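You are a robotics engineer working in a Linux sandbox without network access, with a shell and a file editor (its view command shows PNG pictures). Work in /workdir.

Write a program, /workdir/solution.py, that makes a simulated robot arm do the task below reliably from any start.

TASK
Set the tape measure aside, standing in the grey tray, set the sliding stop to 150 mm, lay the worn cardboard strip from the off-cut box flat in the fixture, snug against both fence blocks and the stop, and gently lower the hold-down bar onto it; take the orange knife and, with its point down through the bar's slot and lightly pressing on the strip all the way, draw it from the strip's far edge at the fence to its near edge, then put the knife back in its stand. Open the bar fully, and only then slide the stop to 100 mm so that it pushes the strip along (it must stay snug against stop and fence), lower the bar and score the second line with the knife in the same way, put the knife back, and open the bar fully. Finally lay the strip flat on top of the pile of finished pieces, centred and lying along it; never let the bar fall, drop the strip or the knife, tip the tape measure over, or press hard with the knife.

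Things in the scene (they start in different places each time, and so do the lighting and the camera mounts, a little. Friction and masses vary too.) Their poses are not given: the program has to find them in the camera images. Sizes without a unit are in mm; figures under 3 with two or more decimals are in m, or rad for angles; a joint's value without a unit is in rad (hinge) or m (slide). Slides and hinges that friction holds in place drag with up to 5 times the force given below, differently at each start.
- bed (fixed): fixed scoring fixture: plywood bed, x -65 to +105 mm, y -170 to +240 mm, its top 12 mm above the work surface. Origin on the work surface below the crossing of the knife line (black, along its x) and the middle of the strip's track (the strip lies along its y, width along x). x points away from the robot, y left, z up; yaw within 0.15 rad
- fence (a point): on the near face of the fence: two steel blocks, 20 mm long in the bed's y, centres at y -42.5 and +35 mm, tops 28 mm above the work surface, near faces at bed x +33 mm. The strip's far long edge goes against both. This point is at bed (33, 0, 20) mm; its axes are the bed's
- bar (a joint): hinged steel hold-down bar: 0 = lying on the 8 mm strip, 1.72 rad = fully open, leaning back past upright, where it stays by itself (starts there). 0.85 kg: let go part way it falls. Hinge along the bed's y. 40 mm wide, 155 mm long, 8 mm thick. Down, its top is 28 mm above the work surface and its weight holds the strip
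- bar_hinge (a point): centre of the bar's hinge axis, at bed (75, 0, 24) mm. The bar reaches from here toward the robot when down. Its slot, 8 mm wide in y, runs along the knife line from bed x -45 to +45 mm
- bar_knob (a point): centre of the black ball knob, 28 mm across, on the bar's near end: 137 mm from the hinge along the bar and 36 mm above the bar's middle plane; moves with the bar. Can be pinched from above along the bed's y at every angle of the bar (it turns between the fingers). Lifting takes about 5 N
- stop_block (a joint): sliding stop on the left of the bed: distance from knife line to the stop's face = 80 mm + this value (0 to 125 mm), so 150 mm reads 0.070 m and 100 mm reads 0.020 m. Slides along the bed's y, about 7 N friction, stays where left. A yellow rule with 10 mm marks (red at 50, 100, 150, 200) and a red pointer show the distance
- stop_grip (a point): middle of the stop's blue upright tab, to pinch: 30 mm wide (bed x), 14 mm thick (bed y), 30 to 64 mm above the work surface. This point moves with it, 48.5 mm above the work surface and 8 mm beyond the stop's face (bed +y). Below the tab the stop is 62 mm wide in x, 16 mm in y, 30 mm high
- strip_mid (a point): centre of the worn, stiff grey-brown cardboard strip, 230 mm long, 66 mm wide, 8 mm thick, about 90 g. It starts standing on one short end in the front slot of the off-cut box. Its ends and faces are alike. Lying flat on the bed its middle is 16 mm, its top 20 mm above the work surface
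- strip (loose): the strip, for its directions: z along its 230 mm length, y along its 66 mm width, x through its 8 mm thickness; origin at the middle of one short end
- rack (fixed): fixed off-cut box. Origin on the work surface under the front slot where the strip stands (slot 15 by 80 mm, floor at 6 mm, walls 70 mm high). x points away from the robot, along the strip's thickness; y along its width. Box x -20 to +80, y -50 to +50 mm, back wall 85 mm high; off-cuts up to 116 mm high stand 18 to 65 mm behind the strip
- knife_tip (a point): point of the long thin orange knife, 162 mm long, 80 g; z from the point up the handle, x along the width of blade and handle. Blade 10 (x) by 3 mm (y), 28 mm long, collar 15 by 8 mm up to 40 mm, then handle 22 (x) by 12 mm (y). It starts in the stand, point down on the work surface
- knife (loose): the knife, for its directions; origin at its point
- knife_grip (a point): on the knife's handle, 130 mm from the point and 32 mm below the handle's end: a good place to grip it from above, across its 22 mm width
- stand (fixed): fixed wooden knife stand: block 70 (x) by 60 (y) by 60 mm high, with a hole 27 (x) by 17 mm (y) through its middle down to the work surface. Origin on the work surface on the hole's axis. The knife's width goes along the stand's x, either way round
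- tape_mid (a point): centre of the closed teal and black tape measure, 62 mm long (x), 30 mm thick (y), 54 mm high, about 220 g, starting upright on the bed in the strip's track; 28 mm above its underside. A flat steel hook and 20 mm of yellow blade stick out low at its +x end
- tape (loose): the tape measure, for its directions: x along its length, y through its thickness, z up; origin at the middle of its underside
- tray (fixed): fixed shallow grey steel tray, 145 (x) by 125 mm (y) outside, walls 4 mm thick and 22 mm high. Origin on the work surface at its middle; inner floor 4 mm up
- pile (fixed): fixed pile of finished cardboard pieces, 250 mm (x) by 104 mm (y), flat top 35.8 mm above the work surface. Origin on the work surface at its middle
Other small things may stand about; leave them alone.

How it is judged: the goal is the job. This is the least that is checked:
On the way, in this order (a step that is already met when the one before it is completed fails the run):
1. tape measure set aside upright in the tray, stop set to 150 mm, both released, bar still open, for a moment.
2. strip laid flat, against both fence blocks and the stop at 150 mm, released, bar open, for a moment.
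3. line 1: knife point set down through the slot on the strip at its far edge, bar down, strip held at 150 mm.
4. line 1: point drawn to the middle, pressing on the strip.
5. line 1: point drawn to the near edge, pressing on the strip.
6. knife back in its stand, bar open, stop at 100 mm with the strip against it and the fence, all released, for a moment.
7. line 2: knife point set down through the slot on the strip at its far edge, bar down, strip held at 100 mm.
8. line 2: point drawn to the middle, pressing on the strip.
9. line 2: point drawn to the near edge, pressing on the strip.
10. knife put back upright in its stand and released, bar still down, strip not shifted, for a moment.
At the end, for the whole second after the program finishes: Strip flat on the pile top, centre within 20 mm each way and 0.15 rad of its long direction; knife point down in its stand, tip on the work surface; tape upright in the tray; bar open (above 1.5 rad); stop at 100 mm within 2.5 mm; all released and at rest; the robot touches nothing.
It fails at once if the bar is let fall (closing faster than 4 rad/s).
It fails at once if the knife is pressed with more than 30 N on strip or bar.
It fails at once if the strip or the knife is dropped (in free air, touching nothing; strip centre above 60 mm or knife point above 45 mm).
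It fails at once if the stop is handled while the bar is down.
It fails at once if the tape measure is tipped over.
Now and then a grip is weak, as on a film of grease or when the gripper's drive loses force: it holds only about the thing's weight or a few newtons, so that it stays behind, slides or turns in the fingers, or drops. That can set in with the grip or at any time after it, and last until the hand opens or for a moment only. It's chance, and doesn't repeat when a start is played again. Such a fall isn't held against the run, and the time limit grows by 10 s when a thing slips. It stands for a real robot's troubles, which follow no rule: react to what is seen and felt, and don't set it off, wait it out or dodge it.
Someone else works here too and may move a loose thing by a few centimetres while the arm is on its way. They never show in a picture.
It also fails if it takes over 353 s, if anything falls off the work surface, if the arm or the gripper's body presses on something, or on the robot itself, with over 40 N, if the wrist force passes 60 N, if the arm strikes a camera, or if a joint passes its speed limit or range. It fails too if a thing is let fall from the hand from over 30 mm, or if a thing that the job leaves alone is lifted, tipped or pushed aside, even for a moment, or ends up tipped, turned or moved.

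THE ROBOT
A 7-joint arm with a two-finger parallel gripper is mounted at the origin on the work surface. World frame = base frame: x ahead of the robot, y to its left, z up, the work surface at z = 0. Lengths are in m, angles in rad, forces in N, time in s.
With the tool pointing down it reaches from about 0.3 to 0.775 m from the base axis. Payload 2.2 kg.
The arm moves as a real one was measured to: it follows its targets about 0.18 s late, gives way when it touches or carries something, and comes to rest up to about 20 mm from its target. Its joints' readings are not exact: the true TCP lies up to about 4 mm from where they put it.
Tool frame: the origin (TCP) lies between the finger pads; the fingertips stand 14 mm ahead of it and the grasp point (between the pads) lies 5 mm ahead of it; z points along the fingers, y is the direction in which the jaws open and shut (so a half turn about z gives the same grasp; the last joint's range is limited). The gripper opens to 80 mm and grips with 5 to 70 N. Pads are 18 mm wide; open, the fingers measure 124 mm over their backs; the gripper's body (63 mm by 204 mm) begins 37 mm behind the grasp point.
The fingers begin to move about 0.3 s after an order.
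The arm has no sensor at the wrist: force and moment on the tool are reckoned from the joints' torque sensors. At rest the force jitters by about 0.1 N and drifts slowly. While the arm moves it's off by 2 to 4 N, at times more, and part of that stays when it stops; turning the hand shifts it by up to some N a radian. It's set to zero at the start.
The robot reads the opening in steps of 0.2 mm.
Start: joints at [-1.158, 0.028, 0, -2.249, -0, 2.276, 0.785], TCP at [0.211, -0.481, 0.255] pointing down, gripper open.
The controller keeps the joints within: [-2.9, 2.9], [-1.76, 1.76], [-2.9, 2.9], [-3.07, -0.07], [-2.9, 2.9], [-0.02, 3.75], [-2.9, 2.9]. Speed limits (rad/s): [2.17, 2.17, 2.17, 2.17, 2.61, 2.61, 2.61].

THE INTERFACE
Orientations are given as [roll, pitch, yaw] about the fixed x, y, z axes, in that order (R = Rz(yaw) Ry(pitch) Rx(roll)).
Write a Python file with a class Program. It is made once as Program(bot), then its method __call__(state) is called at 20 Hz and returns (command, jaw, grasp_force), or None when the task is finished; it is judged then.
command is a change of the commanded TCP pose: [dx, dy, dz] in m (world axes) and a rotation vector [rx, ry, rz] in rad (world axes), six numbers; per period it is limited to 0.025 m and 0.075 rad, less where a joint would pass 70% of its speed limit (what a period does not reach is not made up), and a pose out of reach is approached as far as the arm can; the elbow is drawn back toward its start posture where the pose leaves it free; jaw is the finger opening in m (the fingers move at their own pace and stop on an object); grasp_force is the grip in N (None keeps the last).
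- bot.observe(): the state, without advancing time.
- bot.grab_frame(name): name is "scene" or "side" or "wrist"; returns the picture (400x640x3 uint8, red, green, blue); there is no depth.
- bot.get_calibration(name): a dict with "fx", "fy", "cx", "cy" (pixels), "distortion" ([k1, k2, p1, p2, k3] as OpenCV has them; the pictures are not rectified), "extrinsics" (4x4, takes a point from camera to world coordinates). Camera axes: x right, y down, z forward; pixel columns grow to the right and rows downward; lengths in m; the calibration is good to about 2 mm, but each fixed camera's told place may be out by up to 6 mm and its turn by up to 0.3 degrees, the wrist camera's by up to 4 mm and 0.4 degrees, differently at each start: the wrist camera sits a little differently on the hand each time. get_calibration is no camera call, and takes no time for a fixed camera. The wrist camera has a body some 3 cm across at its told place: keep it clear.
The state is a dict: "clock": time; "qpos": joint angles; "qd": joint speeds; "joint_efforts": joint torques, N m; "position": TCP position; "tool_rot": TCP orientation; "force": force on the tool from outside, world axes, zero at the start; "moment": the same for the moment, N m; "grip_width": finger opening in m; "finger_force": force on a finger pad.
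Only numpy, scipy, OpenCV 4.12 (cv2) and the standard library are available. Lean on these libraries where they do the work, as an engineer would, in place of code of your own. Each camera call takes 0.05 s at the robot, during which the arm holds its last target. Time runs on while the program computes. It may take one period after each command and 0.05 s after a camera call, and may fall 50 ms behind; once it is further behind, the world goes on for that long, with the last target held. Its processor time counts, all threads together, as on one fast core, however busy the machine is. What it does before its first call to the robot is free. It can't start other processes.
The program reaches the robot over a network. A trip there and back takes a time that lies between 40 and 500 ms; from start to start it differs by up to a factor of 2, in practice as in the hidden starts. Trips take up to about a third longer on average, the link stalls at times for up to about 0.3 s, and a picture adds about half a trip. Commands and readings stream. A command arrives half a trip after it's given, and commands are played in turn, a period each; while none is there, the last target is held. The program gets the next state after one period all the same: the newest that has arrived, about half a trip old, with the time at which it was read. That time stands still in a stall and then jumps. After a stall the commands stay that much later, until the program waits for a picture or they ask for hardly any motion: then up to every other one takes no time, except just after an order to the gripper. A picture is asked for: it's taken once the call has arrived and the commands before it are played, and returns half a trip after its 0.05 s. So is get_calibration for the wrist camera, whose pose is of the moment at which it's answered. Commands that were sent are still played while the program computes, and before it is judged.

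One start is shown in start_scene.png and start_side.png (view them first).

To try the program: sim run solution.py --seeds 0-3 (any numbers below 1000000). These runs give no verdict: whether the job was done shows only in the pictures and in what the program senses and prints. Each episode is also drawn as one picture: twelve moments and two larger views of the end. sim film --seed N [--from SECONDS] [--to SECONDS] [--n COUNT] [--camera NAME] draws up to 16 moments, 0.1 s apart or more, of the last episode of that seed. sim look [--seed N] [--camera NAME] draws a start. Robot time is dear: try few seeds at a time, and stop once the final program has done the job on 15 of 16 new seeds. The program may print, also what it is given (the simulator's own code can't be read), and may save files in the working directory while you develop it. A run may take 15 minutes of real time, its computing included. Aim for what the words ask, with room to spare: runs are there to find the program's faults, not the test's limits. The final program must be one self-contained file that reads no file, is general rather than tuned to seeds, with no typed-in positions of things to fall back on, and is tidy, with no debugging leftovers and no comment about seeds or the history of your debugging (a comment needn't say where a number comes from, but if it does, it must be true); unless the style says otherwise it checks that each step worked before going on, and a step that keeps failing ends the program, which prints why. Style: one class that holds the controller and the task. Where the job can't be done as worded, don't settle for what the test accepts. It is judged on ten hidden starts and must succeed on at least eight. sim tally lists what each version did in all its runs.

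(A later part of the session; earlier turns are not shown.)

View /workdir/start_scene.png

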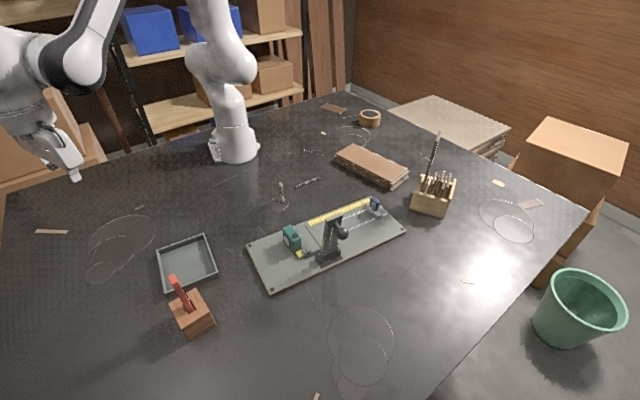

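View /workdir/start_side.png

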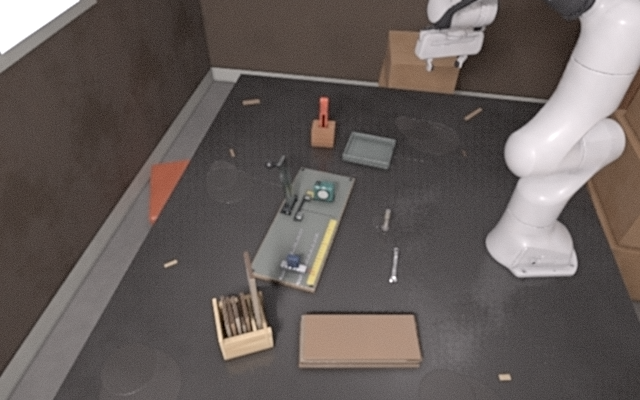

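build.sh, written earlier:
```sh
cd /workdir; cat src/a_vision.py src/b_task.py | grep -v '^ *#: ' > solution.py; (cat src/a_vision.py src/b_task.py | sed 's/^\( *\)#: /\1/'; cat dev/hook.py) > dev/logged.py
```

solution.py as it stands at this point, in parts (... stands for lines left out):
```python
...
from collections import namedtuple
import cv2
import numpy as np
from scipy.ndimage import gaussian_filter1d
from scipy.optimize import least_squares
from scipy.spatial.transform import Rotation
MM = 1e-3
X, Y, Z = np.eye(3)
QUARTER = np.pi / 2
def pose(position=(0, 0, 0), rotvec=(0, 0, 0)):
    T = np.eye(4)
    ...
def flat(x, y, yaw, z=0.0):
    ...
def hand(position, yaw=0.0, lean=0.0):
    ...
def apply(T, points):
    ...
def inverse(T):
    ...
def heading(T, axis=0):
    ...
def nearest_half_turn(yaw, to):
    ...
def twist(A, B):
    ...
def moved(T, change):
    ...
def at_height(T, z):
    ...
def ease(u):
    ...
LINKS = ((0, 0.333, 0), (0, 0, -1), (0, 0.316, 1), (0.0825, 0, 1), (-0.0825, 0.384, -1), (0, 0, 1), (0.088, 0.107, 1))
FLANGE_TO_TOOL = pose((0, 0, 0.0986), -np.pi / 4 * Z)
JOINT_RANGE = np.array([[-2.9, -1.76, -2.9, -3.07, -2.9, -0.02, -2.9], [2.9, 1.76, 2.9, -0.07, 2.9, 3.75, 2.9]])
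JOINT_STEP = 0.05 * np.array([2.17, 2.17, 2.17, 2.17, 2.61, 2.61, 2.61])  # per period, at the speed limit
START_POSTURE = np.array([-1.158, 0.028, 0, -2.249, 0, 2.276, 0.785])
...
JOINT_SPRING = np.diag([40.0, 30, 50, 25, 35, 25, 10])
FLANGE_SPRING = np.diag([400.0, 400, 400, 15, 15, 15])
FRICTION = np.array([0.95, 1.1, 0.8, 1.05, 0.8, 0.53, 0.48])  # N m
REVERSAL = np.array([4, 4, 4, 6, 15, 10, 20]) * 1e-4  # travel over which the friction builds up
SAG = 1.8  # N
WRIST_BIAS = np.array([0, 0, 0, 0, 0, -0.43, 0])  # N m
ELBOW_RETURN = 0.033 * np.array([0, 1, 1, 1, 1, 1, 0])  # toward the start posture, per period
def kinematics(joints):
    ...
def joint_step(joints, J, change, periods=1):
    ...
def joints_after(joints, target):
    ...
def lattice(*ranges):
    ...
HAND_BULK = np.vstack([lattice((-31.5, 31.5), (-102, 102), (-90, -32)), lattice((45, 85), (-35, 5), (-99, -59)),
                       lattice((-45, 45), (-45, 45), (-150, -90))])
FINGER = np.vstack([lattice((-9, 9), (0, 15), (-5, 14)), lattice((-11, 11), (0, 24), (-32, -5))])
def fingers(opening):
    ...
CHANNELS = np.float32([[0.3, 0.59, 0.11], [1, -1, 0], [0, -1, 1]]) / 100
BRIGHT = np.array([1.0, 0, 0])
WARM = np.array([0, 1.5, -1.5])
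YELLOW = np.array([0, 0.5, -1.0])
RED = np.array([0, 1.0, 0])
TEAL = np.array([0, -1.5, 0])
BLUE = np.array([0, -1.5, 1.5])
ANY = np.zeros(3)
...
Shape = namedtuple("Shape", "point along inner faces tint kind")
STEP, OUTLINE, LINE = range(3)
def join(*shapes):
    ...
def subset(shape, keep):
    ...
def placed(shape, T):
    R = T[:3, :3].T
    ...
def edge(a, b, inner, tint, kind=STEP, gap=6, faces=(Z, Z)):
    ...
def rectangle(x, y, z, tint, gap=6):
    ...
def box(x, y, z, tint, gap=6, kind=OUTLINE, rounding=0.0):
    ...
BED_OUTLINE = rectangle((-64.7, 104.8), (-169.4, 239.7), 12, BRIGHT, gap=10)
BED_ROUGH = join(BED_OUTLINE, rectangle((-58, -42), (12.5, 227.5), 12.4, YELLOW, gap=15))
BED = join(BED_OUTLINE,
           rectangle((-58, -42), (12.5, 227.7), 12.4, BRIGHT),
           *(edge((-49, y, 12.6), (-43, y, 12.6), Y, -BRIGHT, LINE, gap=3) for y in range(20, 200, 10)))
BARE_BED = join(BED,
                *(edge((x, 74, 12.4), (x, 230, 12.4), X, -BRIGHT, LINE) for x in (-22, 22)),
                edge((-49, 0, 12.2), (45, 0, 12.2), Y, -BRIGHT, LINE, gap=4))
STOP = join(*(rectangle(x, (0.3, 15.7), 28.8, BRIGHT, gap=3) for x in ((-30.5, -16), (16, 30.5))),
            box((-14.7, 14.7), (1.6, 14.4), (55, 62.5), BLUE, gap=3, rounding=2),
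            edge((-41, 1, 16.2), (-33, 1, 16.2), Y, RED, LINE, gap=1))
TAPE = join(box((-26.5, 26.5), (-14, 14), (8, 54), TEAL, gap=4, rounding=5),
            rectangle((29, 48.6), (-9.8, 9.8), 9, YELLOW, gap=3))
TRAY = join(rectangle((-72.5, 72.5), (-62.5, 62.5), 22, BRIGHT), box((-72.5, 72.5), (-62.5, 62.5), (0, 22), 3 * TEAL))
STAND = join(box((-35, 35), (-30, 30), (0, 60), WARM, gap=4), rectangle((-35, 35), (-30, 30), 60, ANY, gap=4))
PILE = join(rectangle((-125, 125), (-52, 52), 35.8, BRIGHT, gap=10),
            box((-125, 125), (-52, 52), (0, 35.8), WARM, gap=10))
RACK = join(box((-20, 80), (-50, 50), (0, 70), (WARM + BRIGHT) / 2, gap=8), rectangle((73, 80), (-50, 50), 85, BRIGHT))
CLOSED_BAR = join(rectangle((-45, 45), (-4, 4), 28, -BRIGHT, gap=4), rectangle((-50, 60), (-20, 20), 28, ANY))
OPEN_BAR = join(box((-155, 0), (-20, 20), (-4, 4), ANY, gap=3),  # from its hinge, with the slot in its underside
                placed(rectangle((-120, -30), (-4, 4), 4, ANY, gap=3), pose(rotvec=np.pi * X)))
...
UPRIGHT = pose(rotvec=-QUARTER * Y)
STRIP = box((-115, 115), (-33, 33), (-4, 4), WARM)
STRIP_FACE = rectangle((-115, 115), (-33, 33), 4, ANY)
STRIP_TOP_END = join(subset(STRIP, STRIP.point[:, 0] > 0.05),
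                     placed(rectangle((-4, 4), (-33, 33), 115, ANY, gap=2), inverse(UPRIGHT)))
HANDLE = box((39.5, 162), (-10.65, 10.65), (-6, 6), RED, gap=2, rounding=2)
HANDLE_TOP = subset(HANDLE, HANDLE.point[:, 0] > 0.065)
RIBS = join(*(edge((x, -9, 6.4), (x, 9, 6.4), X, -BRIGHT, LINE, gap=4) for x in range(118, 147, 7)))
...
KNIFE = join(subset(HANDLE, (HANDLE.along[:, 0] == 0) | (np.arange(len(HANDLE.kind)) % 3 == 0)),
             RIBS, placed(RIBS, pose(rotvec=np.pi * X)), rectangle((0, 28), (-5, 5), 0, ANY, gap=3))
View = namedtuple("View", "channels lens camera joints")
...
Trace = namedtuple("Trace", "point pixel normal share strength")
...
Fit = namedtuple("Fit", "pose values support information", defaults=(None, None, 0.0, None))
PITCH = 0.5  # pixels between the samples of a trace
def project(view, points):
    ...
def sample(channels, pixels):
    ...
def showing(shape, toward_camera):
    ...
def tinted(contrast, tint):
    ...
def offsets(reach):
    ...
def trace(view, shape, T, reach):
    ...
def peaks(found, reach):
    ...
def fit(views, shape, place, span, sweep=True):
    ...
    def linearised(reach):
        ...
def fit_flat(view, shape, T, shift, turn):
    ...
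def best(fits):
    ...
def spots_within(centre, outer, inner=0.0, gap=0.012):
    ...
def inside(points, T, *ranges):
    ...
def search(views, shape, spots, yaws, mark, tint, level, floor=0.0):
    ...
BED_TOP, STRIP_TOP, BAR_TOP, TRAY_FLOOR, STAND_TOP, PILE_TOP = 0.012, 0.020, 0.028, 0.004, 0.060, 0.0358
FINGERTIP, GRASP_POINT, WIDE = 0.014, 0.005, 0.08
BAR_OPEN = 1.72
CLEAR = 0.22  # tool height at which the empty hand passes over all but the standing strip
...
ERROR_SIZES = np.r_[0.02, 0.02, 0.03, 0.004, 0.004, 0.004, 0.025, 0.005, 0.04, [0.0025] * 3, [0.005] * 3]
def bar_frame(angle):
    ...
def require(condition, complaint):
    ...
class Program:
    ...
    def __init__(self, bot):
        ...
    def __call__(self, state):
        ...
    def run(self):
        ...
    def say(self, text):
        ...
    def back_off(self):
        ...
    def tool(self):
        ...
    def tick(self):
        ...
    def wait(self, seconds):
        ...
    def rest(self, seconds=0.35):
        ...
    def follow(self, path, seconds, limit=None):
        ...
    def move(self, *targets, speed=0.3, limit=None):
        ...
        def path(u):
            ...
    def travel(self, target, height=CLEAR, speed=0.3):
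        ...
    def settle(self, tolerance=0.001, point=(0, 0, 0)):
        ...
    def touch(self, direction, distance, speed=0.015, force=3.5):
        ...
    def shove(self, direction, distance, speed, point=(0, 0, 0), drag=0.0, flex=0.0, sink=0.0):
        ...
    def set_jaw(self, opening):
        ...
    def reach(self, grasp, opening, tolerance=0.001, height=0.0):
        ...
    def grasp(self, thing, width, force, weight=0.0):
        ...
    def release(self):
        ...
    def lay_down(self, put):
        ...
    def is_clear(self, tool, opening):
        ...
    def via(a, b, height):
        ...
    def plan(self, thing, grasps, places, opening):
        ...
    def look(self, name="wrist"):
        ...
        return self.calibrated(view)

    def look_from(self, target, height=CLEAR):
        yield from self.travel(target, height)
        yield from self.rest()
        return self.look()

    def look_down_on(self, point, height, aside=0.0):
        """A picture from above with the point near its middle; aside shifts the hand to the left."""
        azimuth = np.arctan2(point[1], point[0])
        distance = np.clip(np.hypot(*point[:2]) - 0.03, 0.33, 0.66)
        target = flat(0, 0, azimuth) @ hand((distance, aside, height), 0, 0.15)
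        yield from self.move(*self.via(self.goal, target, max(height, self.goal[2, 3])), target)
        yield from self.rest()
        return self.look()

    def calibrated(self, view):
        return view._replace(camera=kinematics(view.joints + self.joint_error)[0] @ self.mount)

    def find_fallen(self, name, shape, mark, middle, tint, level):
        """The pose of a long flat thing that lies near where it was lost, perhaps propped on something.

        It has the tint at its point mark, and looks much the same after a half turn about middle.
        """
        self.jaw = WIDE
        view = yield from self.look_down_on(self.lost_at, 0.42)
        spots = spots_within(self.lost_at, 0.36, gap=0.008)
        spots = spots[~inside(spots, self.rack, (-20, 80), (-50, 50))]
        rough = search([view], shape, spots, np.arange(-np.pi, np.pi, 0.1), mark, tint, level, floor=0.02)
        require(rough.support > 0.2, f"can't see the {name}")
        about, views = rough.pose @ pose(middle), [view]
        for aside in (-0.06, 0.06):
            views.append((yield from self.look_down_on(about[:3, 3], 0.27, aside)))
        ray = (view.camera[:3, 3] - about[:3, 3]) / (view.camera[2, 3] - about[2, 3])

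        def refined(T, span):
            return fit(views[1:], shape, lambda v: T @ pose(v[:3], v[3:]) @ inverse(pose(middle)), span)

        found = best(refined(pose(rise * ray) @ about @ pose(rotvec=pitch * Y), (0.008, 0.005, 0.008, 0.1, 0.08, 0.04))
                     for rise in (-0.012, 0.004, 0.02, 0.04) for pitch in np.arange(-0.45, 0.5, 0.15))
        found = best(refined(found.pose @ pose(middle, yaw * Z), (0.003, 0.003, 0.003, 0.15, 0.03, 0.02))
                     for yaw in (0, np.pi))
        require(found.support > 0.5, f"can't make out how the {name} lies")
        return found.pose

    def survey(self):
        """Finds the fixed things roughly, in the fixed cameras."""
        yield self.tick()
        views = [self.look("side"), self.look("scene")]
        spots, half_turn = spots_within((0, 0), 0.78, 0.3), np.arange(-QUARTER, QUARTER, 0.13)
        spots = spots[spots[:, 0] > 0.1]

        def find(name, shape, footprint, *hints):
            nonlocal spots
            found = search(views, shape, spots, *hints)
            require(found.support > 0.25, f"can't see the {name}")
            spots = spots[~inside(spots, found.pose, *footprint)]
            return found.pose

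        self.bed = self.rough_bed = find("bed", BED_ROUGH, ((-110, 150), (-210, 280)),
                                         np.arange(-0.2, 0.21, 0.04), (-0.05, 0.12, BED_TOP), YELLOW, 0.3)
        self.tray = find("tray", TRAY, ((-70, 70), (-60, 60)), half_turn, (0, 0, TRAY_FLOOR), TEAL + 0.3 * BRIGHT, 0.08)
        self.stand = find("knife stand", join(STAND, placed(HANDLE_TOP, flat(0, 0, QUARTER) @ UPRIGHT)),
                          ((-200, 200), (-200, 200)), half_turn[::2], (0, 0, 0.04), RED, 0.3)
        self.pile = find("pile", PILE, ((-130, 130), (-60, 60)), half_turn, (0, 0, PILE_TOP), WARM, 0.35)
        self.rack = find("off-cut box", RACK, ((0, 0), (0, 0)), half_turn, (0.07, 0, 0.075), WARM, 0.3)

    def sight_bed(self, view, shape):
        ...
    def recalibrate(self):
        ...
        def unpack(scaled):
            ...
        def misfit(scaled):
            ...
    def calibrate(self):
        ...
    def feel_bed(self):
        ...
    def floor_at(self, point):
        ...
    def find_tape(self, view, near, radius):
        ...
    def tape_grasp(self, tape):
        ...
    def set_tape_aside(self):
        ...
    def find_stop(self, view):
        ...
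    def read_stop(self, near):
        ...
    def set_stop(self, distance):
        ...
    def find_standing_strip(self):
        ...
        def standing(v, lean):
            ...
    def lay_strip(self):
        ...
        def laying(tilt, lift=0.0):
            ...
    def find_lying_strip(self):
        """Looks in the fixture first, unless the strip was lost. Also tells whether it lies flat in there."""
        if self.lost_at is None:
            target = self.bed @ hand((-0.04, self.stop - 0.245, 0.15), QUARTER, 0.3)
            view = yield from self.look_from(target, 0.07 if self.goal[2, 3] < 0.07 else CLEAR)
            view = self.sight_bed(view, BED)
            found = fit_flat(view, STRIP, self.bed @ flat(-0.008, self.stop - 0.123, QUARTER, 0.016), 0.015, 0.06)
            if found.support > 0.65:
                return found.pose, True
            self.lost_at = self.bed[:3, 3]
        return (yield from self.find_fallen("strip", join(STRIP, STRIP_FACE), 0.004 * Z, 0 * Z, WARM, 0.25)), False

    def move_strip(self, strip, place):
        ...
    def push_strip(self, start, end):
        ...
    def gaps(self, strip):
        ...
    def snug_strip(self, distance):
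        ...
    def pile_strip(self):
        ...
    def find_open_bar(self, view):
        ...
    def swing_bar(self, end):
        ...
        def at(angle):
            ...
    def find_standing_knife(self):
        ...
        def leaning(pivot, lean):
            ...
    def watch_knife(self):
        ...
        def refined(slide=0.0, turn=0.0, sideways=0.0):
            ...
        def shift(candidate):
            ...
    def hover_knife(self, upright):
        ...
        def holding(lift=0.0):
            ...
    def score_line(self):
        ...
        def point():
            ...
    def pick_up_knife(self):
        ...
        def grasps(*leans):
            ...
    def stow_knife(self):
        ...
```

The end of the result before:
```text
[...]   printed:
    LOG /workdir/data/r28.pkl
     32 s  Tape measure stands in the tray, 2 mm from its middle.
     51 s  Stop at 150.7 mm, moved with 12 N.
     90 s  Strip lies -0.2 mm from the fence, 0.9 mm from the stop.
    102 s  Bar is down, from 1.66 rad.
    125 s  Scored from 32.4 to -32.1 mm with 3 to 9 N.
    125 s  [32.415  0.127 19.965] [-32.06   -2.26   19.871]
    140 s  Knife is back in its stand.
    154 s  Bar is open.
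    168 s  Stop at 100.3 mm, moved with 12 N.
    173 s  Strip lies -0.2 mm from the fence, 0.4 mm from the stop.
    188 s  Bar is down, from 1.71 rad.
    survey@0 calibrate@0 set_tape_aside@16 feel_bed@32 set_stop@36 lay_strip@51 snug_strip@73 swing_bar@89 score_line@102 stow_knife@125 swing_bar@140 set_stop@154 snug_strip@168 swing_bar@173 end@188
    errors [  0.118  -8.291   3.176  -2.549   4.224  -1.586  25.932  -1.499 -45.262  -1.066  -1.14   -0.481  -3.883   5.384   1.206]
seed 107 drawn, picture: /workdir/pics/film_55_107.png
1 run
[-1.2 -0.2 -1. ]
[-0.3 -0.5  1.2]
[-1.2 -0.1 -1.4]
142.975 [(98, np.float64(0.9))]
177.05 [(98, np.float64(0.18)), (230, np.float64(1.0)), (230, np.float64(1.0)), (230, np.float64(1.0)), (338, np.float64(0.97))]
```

```bash
cd /workdir && md5sum solution.py | tee dev/final.md5; sim run solution.py --seeds 200-203 > dev/f1.txt; cat dev/f1.txt
```

```text
1d55927538e051bde59831fea128a7ec  solution.py
seed 200: ran (258.09 s, 2.87 s of it while the program computed)
  peaks (forces smoothed over 0.04 s; joint_speed as a share of its limit): {'wrist_N': 13.8, 'joint_speed': 0.63}
  printed:
     34 s  Tape measure stands in the tray, 1 mm from its middle.
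     54 s  Stop at 150.8 mm, moved with 12 N.
     92 s  Strip lies -0.3 mm from the fence, 1.1 mm from the stop.
    104 s  Bar is down, from 1.72 rad.
    127 s  Scored from 32.3 to -32.0 mm with 4 to 8 N.
    141 s  Knife is back in its stand.
    152 s  Bar is open.
    167 s  Stop at 100.2 mm, moved with 12 N.
    172 s  Strip lies 0.1 mm from the fence, -0.0 mm from the stop.
    184 s  Bar is down, from 1.72 rad.
    207 s  Scored from 32.7 to -33.0 mm with 6 to 10 N.
    222 s  Knife is back in its stand.
    234 s  Bar is open.
    257 s  Strip lies on the pile, 2 mm and 0.00 rad from its middle.
    257 s  Done.
seed 201: ran (256.42 s, 2.87 s of it while the program computed)
  peaks (forces smoothed over 0.04 s; joint_speed as a share of its limit): {'wrist_N': 13.19, 'joint_speed': 0.61}
  printed:
     32 s  Tape measure stands in the tray, 2 mm from its middle.
     51 s  Stop at 150.9 mm, moved with 12 N.
     89 s  Strip lies -0.2 mm from the fence, 1.1 mm from the stop.
    101 s  Bar is down, from 1.72 rad.
    124 s  Scored from 32.6 to -32.2 mm with 5 to 9 N.
    138 s  Knife is back in its stand.
    150 s  Bar is open.
    165 s  Stop at 100.4 mm, moved with 12 N.
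    169 s  Strip lies 0.0 mm from the fence, 0.4 mm from the stop.
    182 s  Bar is down, from 1.72 rad.
    204 s  Scored from 32.8 to -32.1 mm with 5 to 10 N.
    218 s  Knife is back in its stand.
    230 s  Bar is open.
    255 s  Strip lies on the pile, 1 mm and 0.00 rad from its middle.
    255 s  Done.
seed 202: ran (261.62 s, 2.93 s of it while the program computed)
  peaks (forces smoothed over 0.04 s; joint_speed as a share of its limit): {'wrist_N': 15.23, 'joint_speed': 0.62}
  printed:
     32 s  Tape measure stands in the tray, 3 mm from its middle.
     52 s  Stop at 150.7 mm, moved with 12 N.
     90 s  Strip lies -0.3 mm from the fence, 1.0 mm from the stop.
    103 s  Bar is down, from 1.67 rad.
    126 s  Scored from 32.6 to -32.2 mm with 6 to 10 N.
    140 s  Knife is back in its stand.
    152 s  Bar is open.
    167 s  Stop at 100.2 mm, moved with 11 N.
    171 s  Strip lies -0.2 mm from the fence, 0.5 mm from the stop.
    184 s  Bar is down, from 1.72 rad.
    208 s  Scored from 32.4 to -32.2 mm with 5 to 9 N.
    222 s  Knife is back in its stand.
    234 s  Bar is open.
    260 s  Strip lies on the pile, 1 mm and 0.00 rad from its middle.
    260 s  Done.
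seed 203: ran (255.42 s, 2.95 s of it while the program computed)
  peaks (forces smoothed over 0.04 s; joint_speed as a share of its limit): {'wrist_N': 13.85, 'joint_speed': 0.61}
  printed:
     33 s  Tape measure stands in the tray, 12 mm from its middle.
     52 s  Stop at 150.6 mm, moved with 12 N.
     90 s  Strip lies -0.2 mm from the fence, 1.0 mm from the stop.
    103 s  Bar is down, from 1.72 rad.
    126 s  Scored from 32.4 to -32.1 mm with 5 to 9 N.
    140 s  Knife is back in its stand.
    151 s  Bar is open.
    166 s  Stop at 100.4 mm, moved with 12 N.
    170 s  Strip lies 0.4 mm from the fence, 0.5 mm from the stop.
    183 s  Bar is down, from 1.72 rad.
    205 s  Scored from 32.2 to -32.7 mm with 6 to 9 N.
    220 s  Knife is back in its stand.
    231 s  Bar is open.
    254 s  Strip lies on the pile, 1 mm and 0.00 rad from its middle.
    254 s  Done.
seed 200 drawn, picture: /workdir/pics/film_59_200.png
seed 201 drawn, picture: /workdir/pics/film_59_201.png
seed 202 drawn, picture: /workdir/pics/film_59_202.png
seed 203 drawn, picture: /workdir/pics/film_59_203.png
4 run
```

```bash
cd /workdir && sim film --seed 203 --from 21 --to 33 --n 12 --camera wrist; sim run solution.py --seeds 204-207 > dev/f2.txt; cat dev/f2.txt
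```

```text
picture: /workdir/pics/part_4_203.png
seed 204: ran (254.66 s, 2.83 s of it while the program computed)
  peaks (forces smoothed over 0.04 s; joint_speed as a share of its limit): {'wrist_N': 13.53, 'joint_speed': 0.61}
  printed:
     32 s  Tape measure stands in the tray, 2 mm from its middle.
     52 s  Stop at 150.6 mm, moved with 12 N.
     89 s  Strip lies -0.1 mm from the fence, 0.6 mm from the stop.
    102 s  Bar is down, from 1.68 rad.
    125 s  Scored from 31.6 to -32.3 mm with 4 to 9 N.
    139 s  Knife is back in its stand.
    150 s  Bar is open.
    165 s  Stop at 100.3 mm, moved with 12 N.
    169 s  Strip lies -0.3 mm from the fence, 0.2 mm from the stop.
    182 s  Bar is down, from 1.72 rad.
    206 s  Scored from 32.6 to -32.3 mm with 6 to 10 N.
    220 s  Knife is back in its stand.
    231 s  Bar is open.
    253 s  Strip lies on the pile, 2 mm and 0.00 rad from its middle.
    253 s  Done.
seed 205: ran (323.61 s, 3.52 s of it while the program computed)
  peaks (forces smoothed over 0.04 s; joint_speed as a share of its limit): {'wrist_N': 13.58, 'joint_speed': 0.61}
  printed:
     33 s  Tape measure stands in the tray, 2 mm from its middle.
     52 s  Stop at 150.7 mm, moved with 11 N.
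     90 s  Strip lies -0.3 mm from the fence, 0.8 mm from the stop.
    102 s  Bar is down, from 1.72 rad.
    126 s  Scored from 32.1 to -32.0 mm with 6 to 9 N.
    140 s  Knife is back in its stand.
    152 s  Bar is open.
    167 s  Stop at 100.5 mm, moved with 11 N.
    172 s  Strip lies -0.1 mm from the fence, 0.5 mm from the stop.
    185 s  Bar is down, from 1.72 rad.
    202 s  Trouble in score_line: the knife isn't on the strip's far edge.
    219 s  Knife is back in its stand.
    235 s  Trouble in score_line: the knife isn't on the strip's far edge.
    252 s  Knife is back in its stand.
    272 s  Scored from 32.4 to -32.5 mm with 6 to 9 N.
    287 s  Knife is back in its stand.
    299 s  Bar is open.
    322 s  Strip lies on the pile, 1 mm and 0.00 rad from its middle.
    322 s  Done.
seed 206: ran (261.38 s, 2.84 s of it while the program computed)
  peaks (forces smoothed over 0.04 s; joint_speed as a share of its limit): {'wrist_N': 14.06, 'joint_speed': 0.61}
  printed:
     33 s  Tape measure stands in the tray, 3 mm from its middle.
     52 s  Stop at 150.8 mm, moved with 12 N.
     89 s  Strip lies -0.1 mm from the fence, 1.4 mm from the stop.
    101 s  Bar is down, from 1.72 rad.
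    125 s  Scored from 32.3 to -32.5 mm with 5 to 9 N.
    139 s  Knife is back in its stand.
    152 s  Bar is open.
    167 s  Stop at 100.5 mm, moved with 12 N.
    172 s  Strip lies 0.1 mm from the fence, 0.3 mm from the stop.
    184 s  Bar is down, from 1.72 rad.
    208 s  Scored from 32.1 to -32.2 mm with 5 to 9 N.
    222 s  Knife is back in its stand.
    234 s  Bar is open.
    260 s  Strip lies on the pile, 1 mm and 0.00 rad from its middle.
    260 s  Done.
seed 207: ran (252.28 s, 2.97 s of it while the program computed)
  peaks (forces smoothed over 0.04 s; joint_speed as a share of its limit): {'wrist_N': 14.56, 'joint_speed': 0.61}
  printed:
     32 s  Tape measure stands in the tray, 2 mm from its middle.
     52 s  Stop at 150.4 mm, moved with 12 N.
     89 s  Strip lies -0.1 mm from the fence, 0.7 mm from the stop.
    101 s  Bar is down, from 1.71 rad.
    123 s  Scored from 33.3 to -32.6 mm with 5 to 8 N.
    137 s  Knife is back in its stand.
    149 s  Bar is open.
    163 s  Stop at 100.1 mm, moved with 12 N.
    168 s  Strip lies -0.2 mm from the fence, 0.1 mm from the stop.
    180 s  Bar is down, from 1.72 rad.
    203 s  Scored from 32.5 to -32.2 mm with 5 to 9 N.
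    217 s  Knife is back in its stand.
    228 s  Bar is open.
    251 s  Strip lies on the pile, 3 mm and 0.00 rad from its middle.
    251 s  Done.
seed 204 drawn, picture: /workdir/pics/film_63_204.png
seed 205 drawn, picture: /workdir/pics/film_63_205.png
seed 206 drawn, picture: /workdir/pics/film_63_206.png
seed 207 drawn, picture: /workdir/pics/film_63_207.png
4 run
```

View /workdir/pics/part_4_203.png

```bash
cd /workdir && sim film --seed 205 --from 198 --to 203 --n 8 --camera wrist; sim film --seed 205 --from 231 --to 236 --n 8 --camera wrist; ls pics/part_*205*
```

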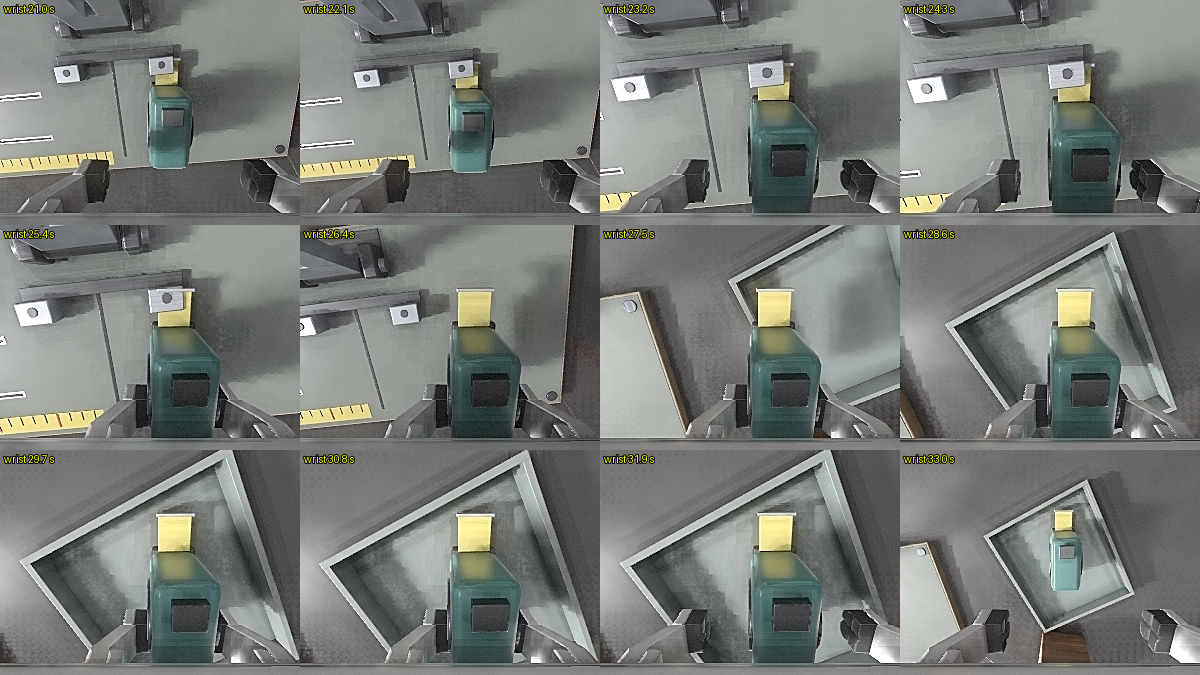

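```text
picture: /workdir/pics/part_5_205.png
picture: /workdir/pics/part_6_205.png
pics/part_5_205.png
pics/part_6_205.png
```

View /workdir/pics/part_5_205.png

View /workdir/pics/part_6_205.png

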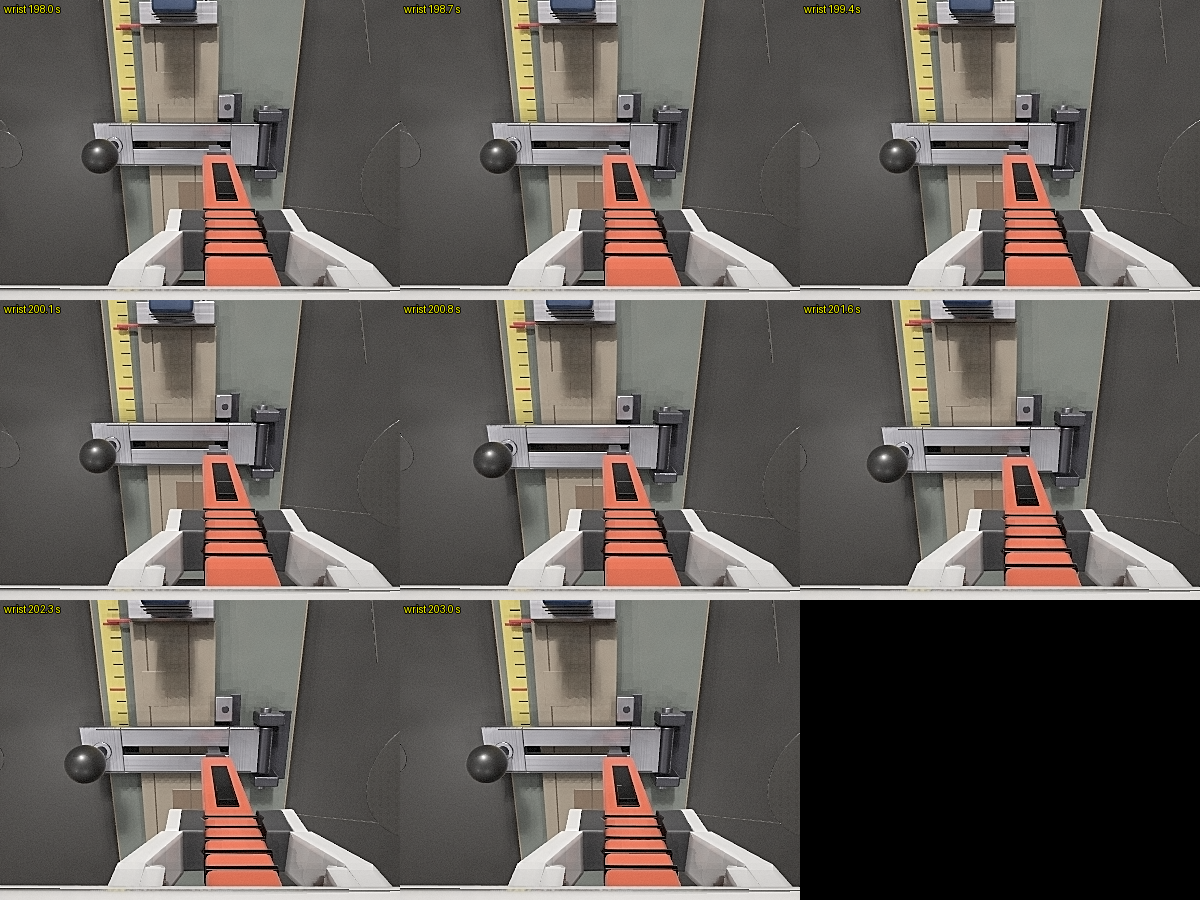

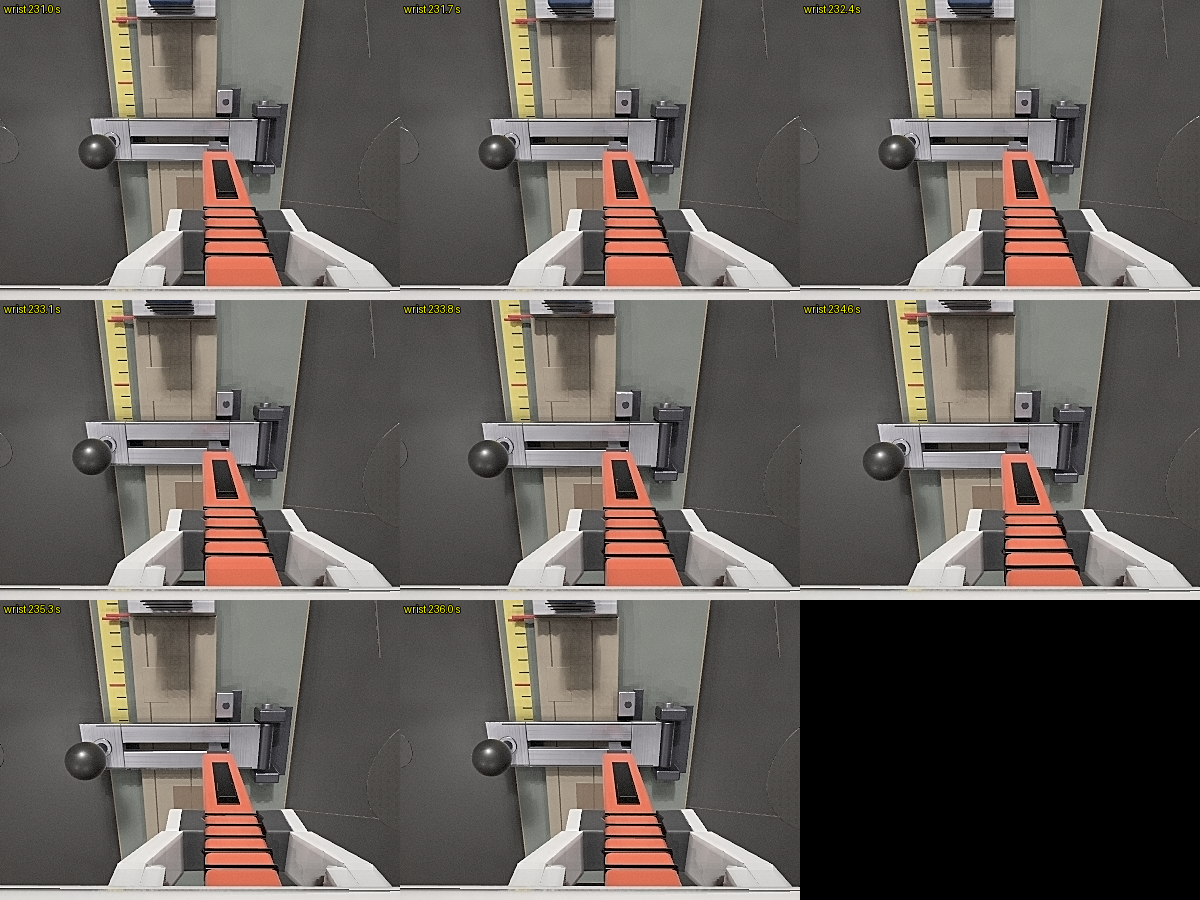

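```bash
cd /workdir && sim run solution.py --seeds 208-211 > dev/f3.txt; cat dev/f3.txt
```

```text
seed 208: ran (259.19 s, 2.92 s of it while the program computed)
  peaks (forces smoothed over 0.04 s; joint_speed as a share of its limit): {'wrist_N': 15.94, 'joint_speed': 0.61}
  printed:
     34 s  Tape measure stands in the tray, 2 mm from its middle.
     54 s  Stop at 150.6 mm, moved with 12 N.
     92 s  Strip lies -0.2 mm from the fence, 1.0 mm from the stop.
    104 s  Bar is down, from 1.68 rad.
    128 s  Scored from 32.6 to -32.5 mm with 3 to 8 N.
    142 s  Knife is back in its stand.
    154 s  Bar is open.
    169 s  Stop at 100.2 mm, moved with 12 N.
    173 s  Strip lies -0.0 mm from the fence, 0.5 mm from the stop.
    186 s  Bar is down, from 1.72 rad.
    209 s  Scored from 32.6 to -32.5 mm with 4 to 9 N.
    223 s  Knife is back in its stand.
    235 s  Bar is open.
    258 s  Strip lies on the pile, 2 mm and 0.00 rad from its middle.
    258 s  Done.
seed 209: ran (255.0 s, 2.59 s of it while the program computed)
  peaks (forces smoothed over 0.04 s; joint_speed as a share of its limit): {'wrist_N': 13.2, 'joint_speed': 0.61}
  printed:
     32 s  Tape measure stands in the tray, 1 mm from its middle.
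     51 s  Stop at 150.2 mm, moved with 12 N.
     88 s  Strip lies -0.1 mm from the fence, 0.5 mm from the stop.
    100 s  Bar is down, from 1.72 rad.
    124 s  Scored from 32.8 to -32.3 mm with 3 to 7 N.
    138 s  Knife is back in its stand.
    150 s  Bar is open.
    165 s  Stop at 100.0 mm, moved with 12 N.
    170 s  Strip lies -0.2 mm from the fence, 0.1 mm from the stop.
    182 s  Bar is down, from 1.72 rad.
    205 s  Scored from 32.5 to -32.6 mm with 3 to 7 N.
    219 s  Knife is back in its stand.
    232 s  Bar is open.
    254 s  Strip lies on the pile, 2 mm and 0.00 rad from its middle.
    254 s  Done.
seed 210: ran (259.05 s, 2.56 s of it while the program computed)
  peaks (forces smoothed over 0.04 s; joint_speed as a share of its limit): {'wrist_N': 14.29, 'joint_speed': 0.62}
  printed:
     31 s  Tape measure stands in the tray, 1 mm from its middle.
     52 s  Stop at 150.6 mm, moved with 12 N.
     89 s  Strip lies -0.3 mm from the fence, 0.8 mm from the stop.
    102 s  Bar is down, from 1.72 rad.
    126 s  Scored from 32.6 to -32.4 mm with 5 to 8 N.
    140 s  Knife is back in its stand.
    152 s  Bar is open.
    166 s  Stop at 100.3 mm, moved with 11 N.
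    171 s  Strip lies 0.0 mm from the fence, 0.5 mm from the stop.
    183 s  Bar is down, from 1.72 rad.
    207 s  Scored from 32.1 to -32.3 mm with 3 to 6 N.
    221 s  Knife is back in its stand.
    233 s  Bar is open.
    258 s  Strip lies on the pile, 2 mm and 0.00 rad from its middle.
    258 s  Done.
seed 211: ran (304.93 s, 8.48 s of it while the program computed)
  peaks (forces smoothed over 0.04 s; joint_speed as a share of its limit): {'wrist_N': 34.29, 'joint_speed': 0.61}
  printed:
     32 s  Tape measure stands in the tray, 12 mm from its middle.
     52 s  Stop at 150.8 mm, moved with 12 N.
     89 s  Strip lies -0.0 mm from the fence, 0.3 mm from the stop.
    101 s  Bar is down, from 1.72 rad.
    110 s  Trouble in score_line: the knife slipped from the fingers.
    133 s  Scored from 32.8 to -32.2 mm with 4 to 8 N.
    147 s  Knife is back in its stand.
    159 s  Bar is open.
    173 s  Stop at 100.5 mm, moved with 11 N.
    177 s  Strip lies -0.3 mm from the fence, 0.5 mm from the stop.
    190 s  Bar is down, from 1.72 rad.
    214 s  Scored from 32.6 to -32.0 mm with 5 to 9 N.
    227 s  Knife is back in its stand.
    238 s  Bar is open.
    251 s  Trouble in pile_strip: the strip slipped from the fingers.
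    273 s  Trouble in pile_strip: the fingers didn't close on the strip.
    285 s  Trouble in pile_strip: the strip lies where the hand can't take it.
    294 s  Trouble in pile_strip: the strip lies where the hand can't take it.
    303 s  Trouble in pile_strip: the strip lies where the hand can't take it.
    303 s  Giving up: pile_strip keeps failing.
seed 208 drawn, picture: /workdir/pics/film_67_208.png
seed 209 drawn, picture: /workdir/pics/film_67_209.png
seed 210 drawn, picture: /workdir/pics/film_67_210.png
seed 211 drawn, picture: /workdir/pics/film_67_211.png
4 run
```

```bash
cd /workdir && sim film --seed 211 --from 248 --to 278 --n 16 --camera wrist;  sim film --seed 211 --from 248 --to 278 --n 16 --camera side
```

View /workdir/pics/part_7_211.png

View /workdir/pics/film_67_211.png

```text
picture: /workdir/pics/part_7_211.png
picture: /workdir/pics/part_8_211.png
```

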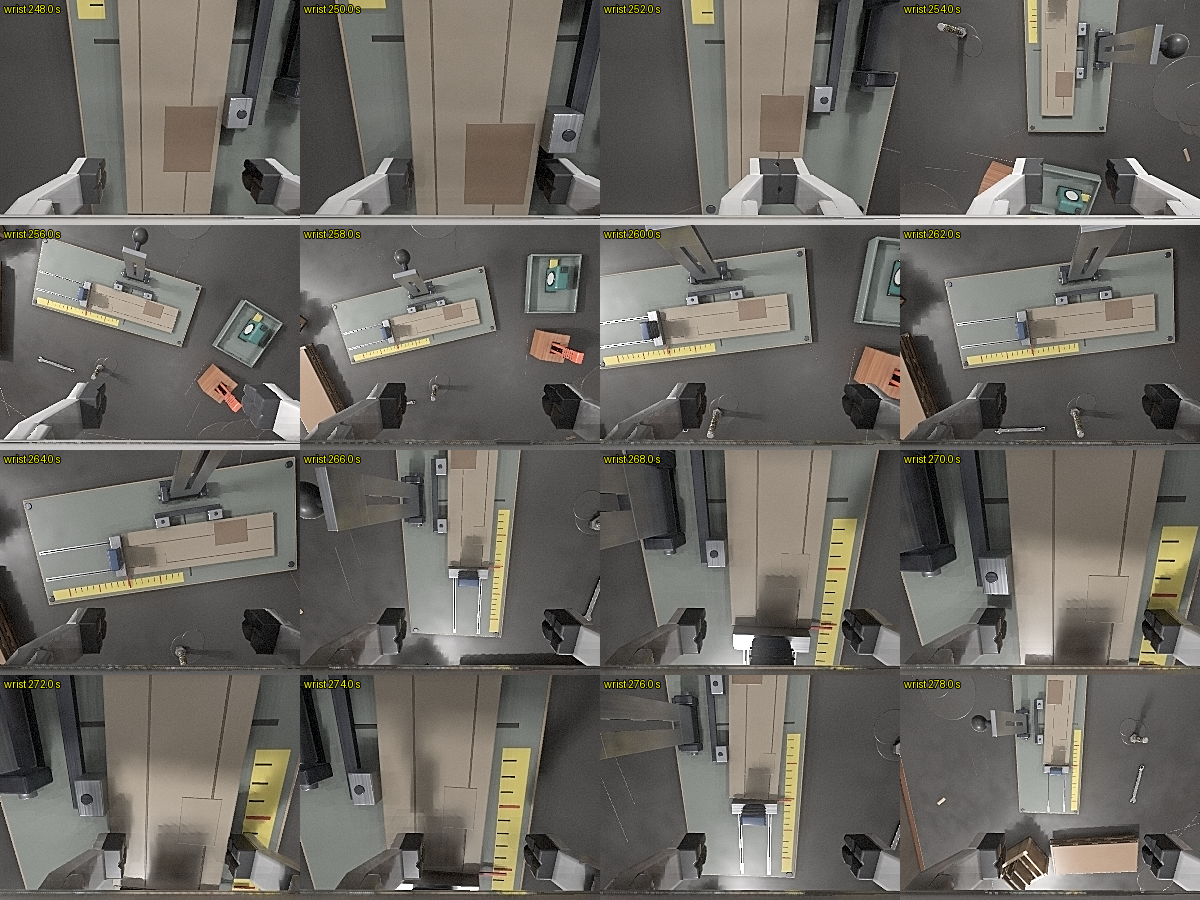

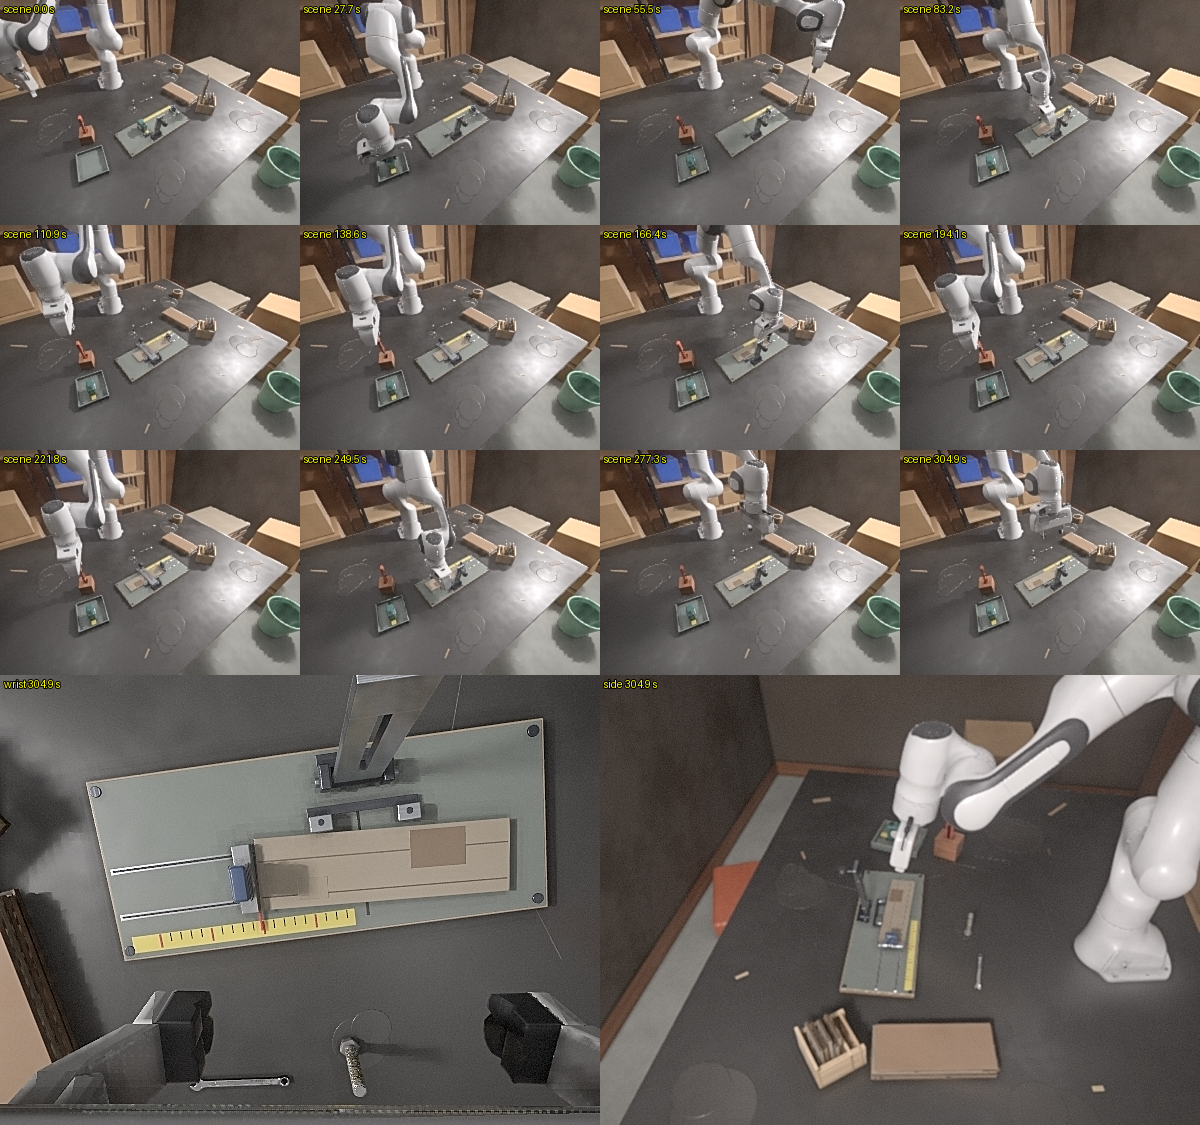

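```bash
cd /workdir && python3 - <<'E'
p='src/b_task.py'; s=open(p).read()
s=s.replace('''    def look_down_on(self, point, height, aside=0.0):
        """A picture from above with the point near its middle; aside shifts the hand to the left."""''','''    def look_down_on(self, point, height):
        """A picture from above with the point near its middle."""''')
s=s.replace("hand((distance, aside, height), 0, 0.15)","hand((distance, 0, height), 0, 0.15)")
old=s[s.index("        about, views = rough.pose @ pose(middle), [view]"):s.index("    def survey(self):")]
new='''        about, views = rough.pose @ pose(middle), []
        for aside in (-0.06, 0.06):  # across its width, so that its long edges show their depth
            views.append((yield from self.look_down_on(apply(about, aside * Y), 0.27)))
        ray = (view.camera[:3, 3] - about[:3, 3]) / (view.camera[2, 3] - about[2, 3])

        def refined(T, span):
            return fit(views, shape, lambda v: T @ pose(v[:3], v[3:]) @ inverse(pose(middle)), span)

        found = best(refined(pose(rise * ray) @ about @ pose(rotvec=pitch * Y), (0.008, 0.005, 0.008, 0.1, 0.08, 0.04))
                     for rise in (-0.012, 0.004, 0.02, 0.04) for pitch in np.arange(-0.45, 0.5, 0.15))
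        found = best(refined(found.pose @ pose(middle, yaw * Z), (0.003, 0.003, 0.003, 0.15, 0.03, 0.02))
                     for yaw in (0, np.pi))
        require(found.support > 0.5, f"can't make out how the {name} lies")
        # If it's as good as level on a known floor, that is surer than the pictures.
        centre = apply(found.pose, middle)
        floor = min((0, BED_TOP, STRIP_TOP, PILE_TOP), key=lambda z: abs(z + mark[2] - centre[2]))
        if abs(floor + mark[2] - centre[2]) < 0.003 and abs(found.pose[2, 0]) < 0.025 and abs(found.pose[2, 1]) < 0.1:
            return flat(*centre[:2], heading(found.pose), floor + mark[2]) @ inverse(pose(middle))
        return found.pose

'''
s=s.replace(old,new)
s=s.replace("It has the tint at its point mark, and looks","It has the tint at mark, a point on its top, and looks")
s=s.replace('''        """Looks in the fixture first, unless the strip was lost. Also tells whether it lies flat in there."""
        if self.lost_at is None:
''','''        """Looks in the fixture first, unless the strip fell elsewhere. Also tells whether it lies flat in there."""
        if self.lost_at is None or inside(self.lost_at, self.bed, (-65, 105), (-170, 240), (-1, 120)):
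''')
open(p,'w').write(s)
E
sh dev/build.sh; awk 'length>120{print FILENAME": "FNR": "length}' solution.py
mk(){ (cat dev/logged.py; echo "INJECT=$2; STOP_AT='$3'"; cat dev/inject.py) > dev/$1.py; }
mk injA "[(['pile_strip','move_strip','lay_down'],0.05),(['pile_strip','move_strip','lay_down'],1.5)]" none
mk injB "[(['lay_strip','follow'],2.4),(['score_line','hover_knife'],1.0),'end']" stow_knife
(sim run dev/injA.py --seeds 211 > dev/a.txt; sim run dev/injB.py --seeds 6 > dev/b.txt); cat dev/a.txt dev/b.txt
```

```text
seed 211: ran (291.33 s, 4.59 s of it while the program computed)
  peaks (forces smoothed over 0.04 s; joint_speed as a share of its limit): {'wrist_N': 14.8, 'joint_speed': 0.61}
  printed:
    LOG /workdir/data/r29.pkl
     32 s  Tape measure stands in the tray, 12 mm from its middle.
     52 s  Stop at 150.8 mm, moved with 12 N.
     89 s  Strip lies -0.0 mm from the fence, 0.3 mm from the stop.
    101 s  Bar is down, from 1.72 rad.
    113 s  in hand [ 0.057  0.292 -0.484] 0.98
    116 s  in hand [-0.026  0.041 -0.022] 0.98
    118 s  in hand [ 0.333 -0.32  -0.047] 0.98
    124 s  in hand [-0.021  0.218 -0.031] 0.98
    124 s  Scored from 32.7 to -32.2 mm with 4 to 8 N.
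    124 s  [32.724 -0.056 20.334] [-32.237   0.185  20.236]
    127 s  in hand [-0.454 -0.42   0.117] 0.98
    130 s  in hand [0.026 0.071 0.012] 0.98
    137 s  Knife is back in its stand.
    149 s  Bar is open.
    163 s  Stop at 100.6 mm, moved with 12 N.
    168 s  Strip lies -0.3 mm from the fence, 0.4 mm from the stop.
    181 s  Bar is down, from 1.72 rad.
    192 s  in hand [-0.608  0.285 -0.757] 0.98
    195 s  in hand [ 0.178 -0.118 -0.023] 0.98
    198 s  in hand [ 0.178 -0.403 -0.029] 0.98
    204 s  in hand [-0.285  0.296 -0.009] 0.98
    204 s  Scored from 32.6 to -32.6 mm with 5 to 8 N.
    204 s  [32.609  0.119 20.509] [-32.629  -0.517  20.435]
    207 s  in hand [-0.294 -0.215  0.078] 0.98
    210 s  in hand [0.076 0.05  0.021] 0.98
    217 s  Knife is back in its stand.
    229 s  Bar is open.
    236 s  gaps (array([-0., -0.]), np.float64(0.00033861915577493296))
    INJECT (['pile_strip', 'move_strip', 'lay_down'], 0.05) 240.5
    WEAK 240.9 11.2 65.6 ['pile_strip', 'move_strip']
    242 s  Trouble in pile_strip: the strip slipped from the fingers.
    firm 241.5 0.0 58.8 ['back_off', 'rest']
    247 s  gaps (array([-0., -0.]), np.float64(0.00041610359859503565))
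    INJECT (['pile_strip', 'move_strip', 'lay_down'], 1.5) 252.2
    WEAK 252.7 0.0 67.0 ['pile_strip', 'move_strip']
    253 s  Trouble in pile_strip: the strip slipped from the fingers.
    firm 253.2 0.0 59.5 ['back_off', 'rest']
    266 s  gaps (array([0.069, 0.069]), np.float64(0.2328055068106916))
    290 s  Strip lies on the pile, 2 mm and 0.00 rad from its middle.
    290 s  Done.
    survey@0 calibrate@0 set_tape_aside@16 feel_bed@32 set_stop@36 lay_strip@52 snug_strip@73 swing_bar@89 score_line@101 stow_knife@124 swing_bar@137 set_stop@149 snug_strip@163 swing_bar@168 score_line@181 stow_knife@203 swing_bar@217 pile_strip@229 back_off@242 pile_strip@245 back_off@253 pile_strip@256 end@290
    errors [  6.284  -0.978   7.663  -3.486   2.507  -3.419  26.075  -0.06  -53.385   0.967   0.617   1.504   0.889   1.369  -0.629]
seed 211 drawn, picture: /workdir/pics/film_68_211.png
1 run
seed 6: ran (171.05 s, 3.41 s of it while the program computed)
  peaks (forces smoothed over 0.04 s; joint_speed as a share of its limit): {'wrist_N': 12.78, 'joint_speed': 0.61}
  printed:
    LOG /workdir/data/r30.pkl
     33 s  Tape measure stands in the tray, 1 mm from its middle.
     53 s  Stop at 150.7 mm, moved with 12 N.
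    INJECT (['lay_strip', 'follow'], 2.4) 68.1
    WEAK 68.7 0.0 71.3 ['lay_strip', 'follow']
     69 s  Trouble in lay_strip: the strip slipped from the fingers.
    firm 69.3 0.0 55.4 ['back_off', 'rest']
     90 s  Strip lies -0.3 mm from the fence, 0.8 mm from the stop.
    103 s  Bar is down, from 1.71 rad.
    INJECT (['score_line', 'hover_knife'], 1.0) 112.9
    WEAK 113.4 32.6 21.8 ['score_line', 'hover_knife']
    114 s  Trouble in score_line: the knife slipped from the fingers.
    firm 113.9 0.0 15.2 ['back_off', 'rest']
    138 s  in hand [-1.469  0.466  2.849] 0.88
    141 s  in hand [0.01  0.018 0.004] 0.82
    150 s  Knife is back in its stand.
    159 s  in hand [-1.058  1.096 -1.565] 1.00
    161 s  in hand [-0.037  0.014 -0.003] 1.00
    163 s  in hand [-0.015 -0.208 -0.014] 0.98
    170 s  in hand [-0.012  0.364 -0.028] 0.98
    170 s  Scored from 32.1 to -31.9 mm with 5 to 10 N.
    170 s  [32.123  0.229 20.766] [-31.885   0.337  20.653]
seed 6 drawn, picture: /workdir/pics/film_69_6.png
1 run
```

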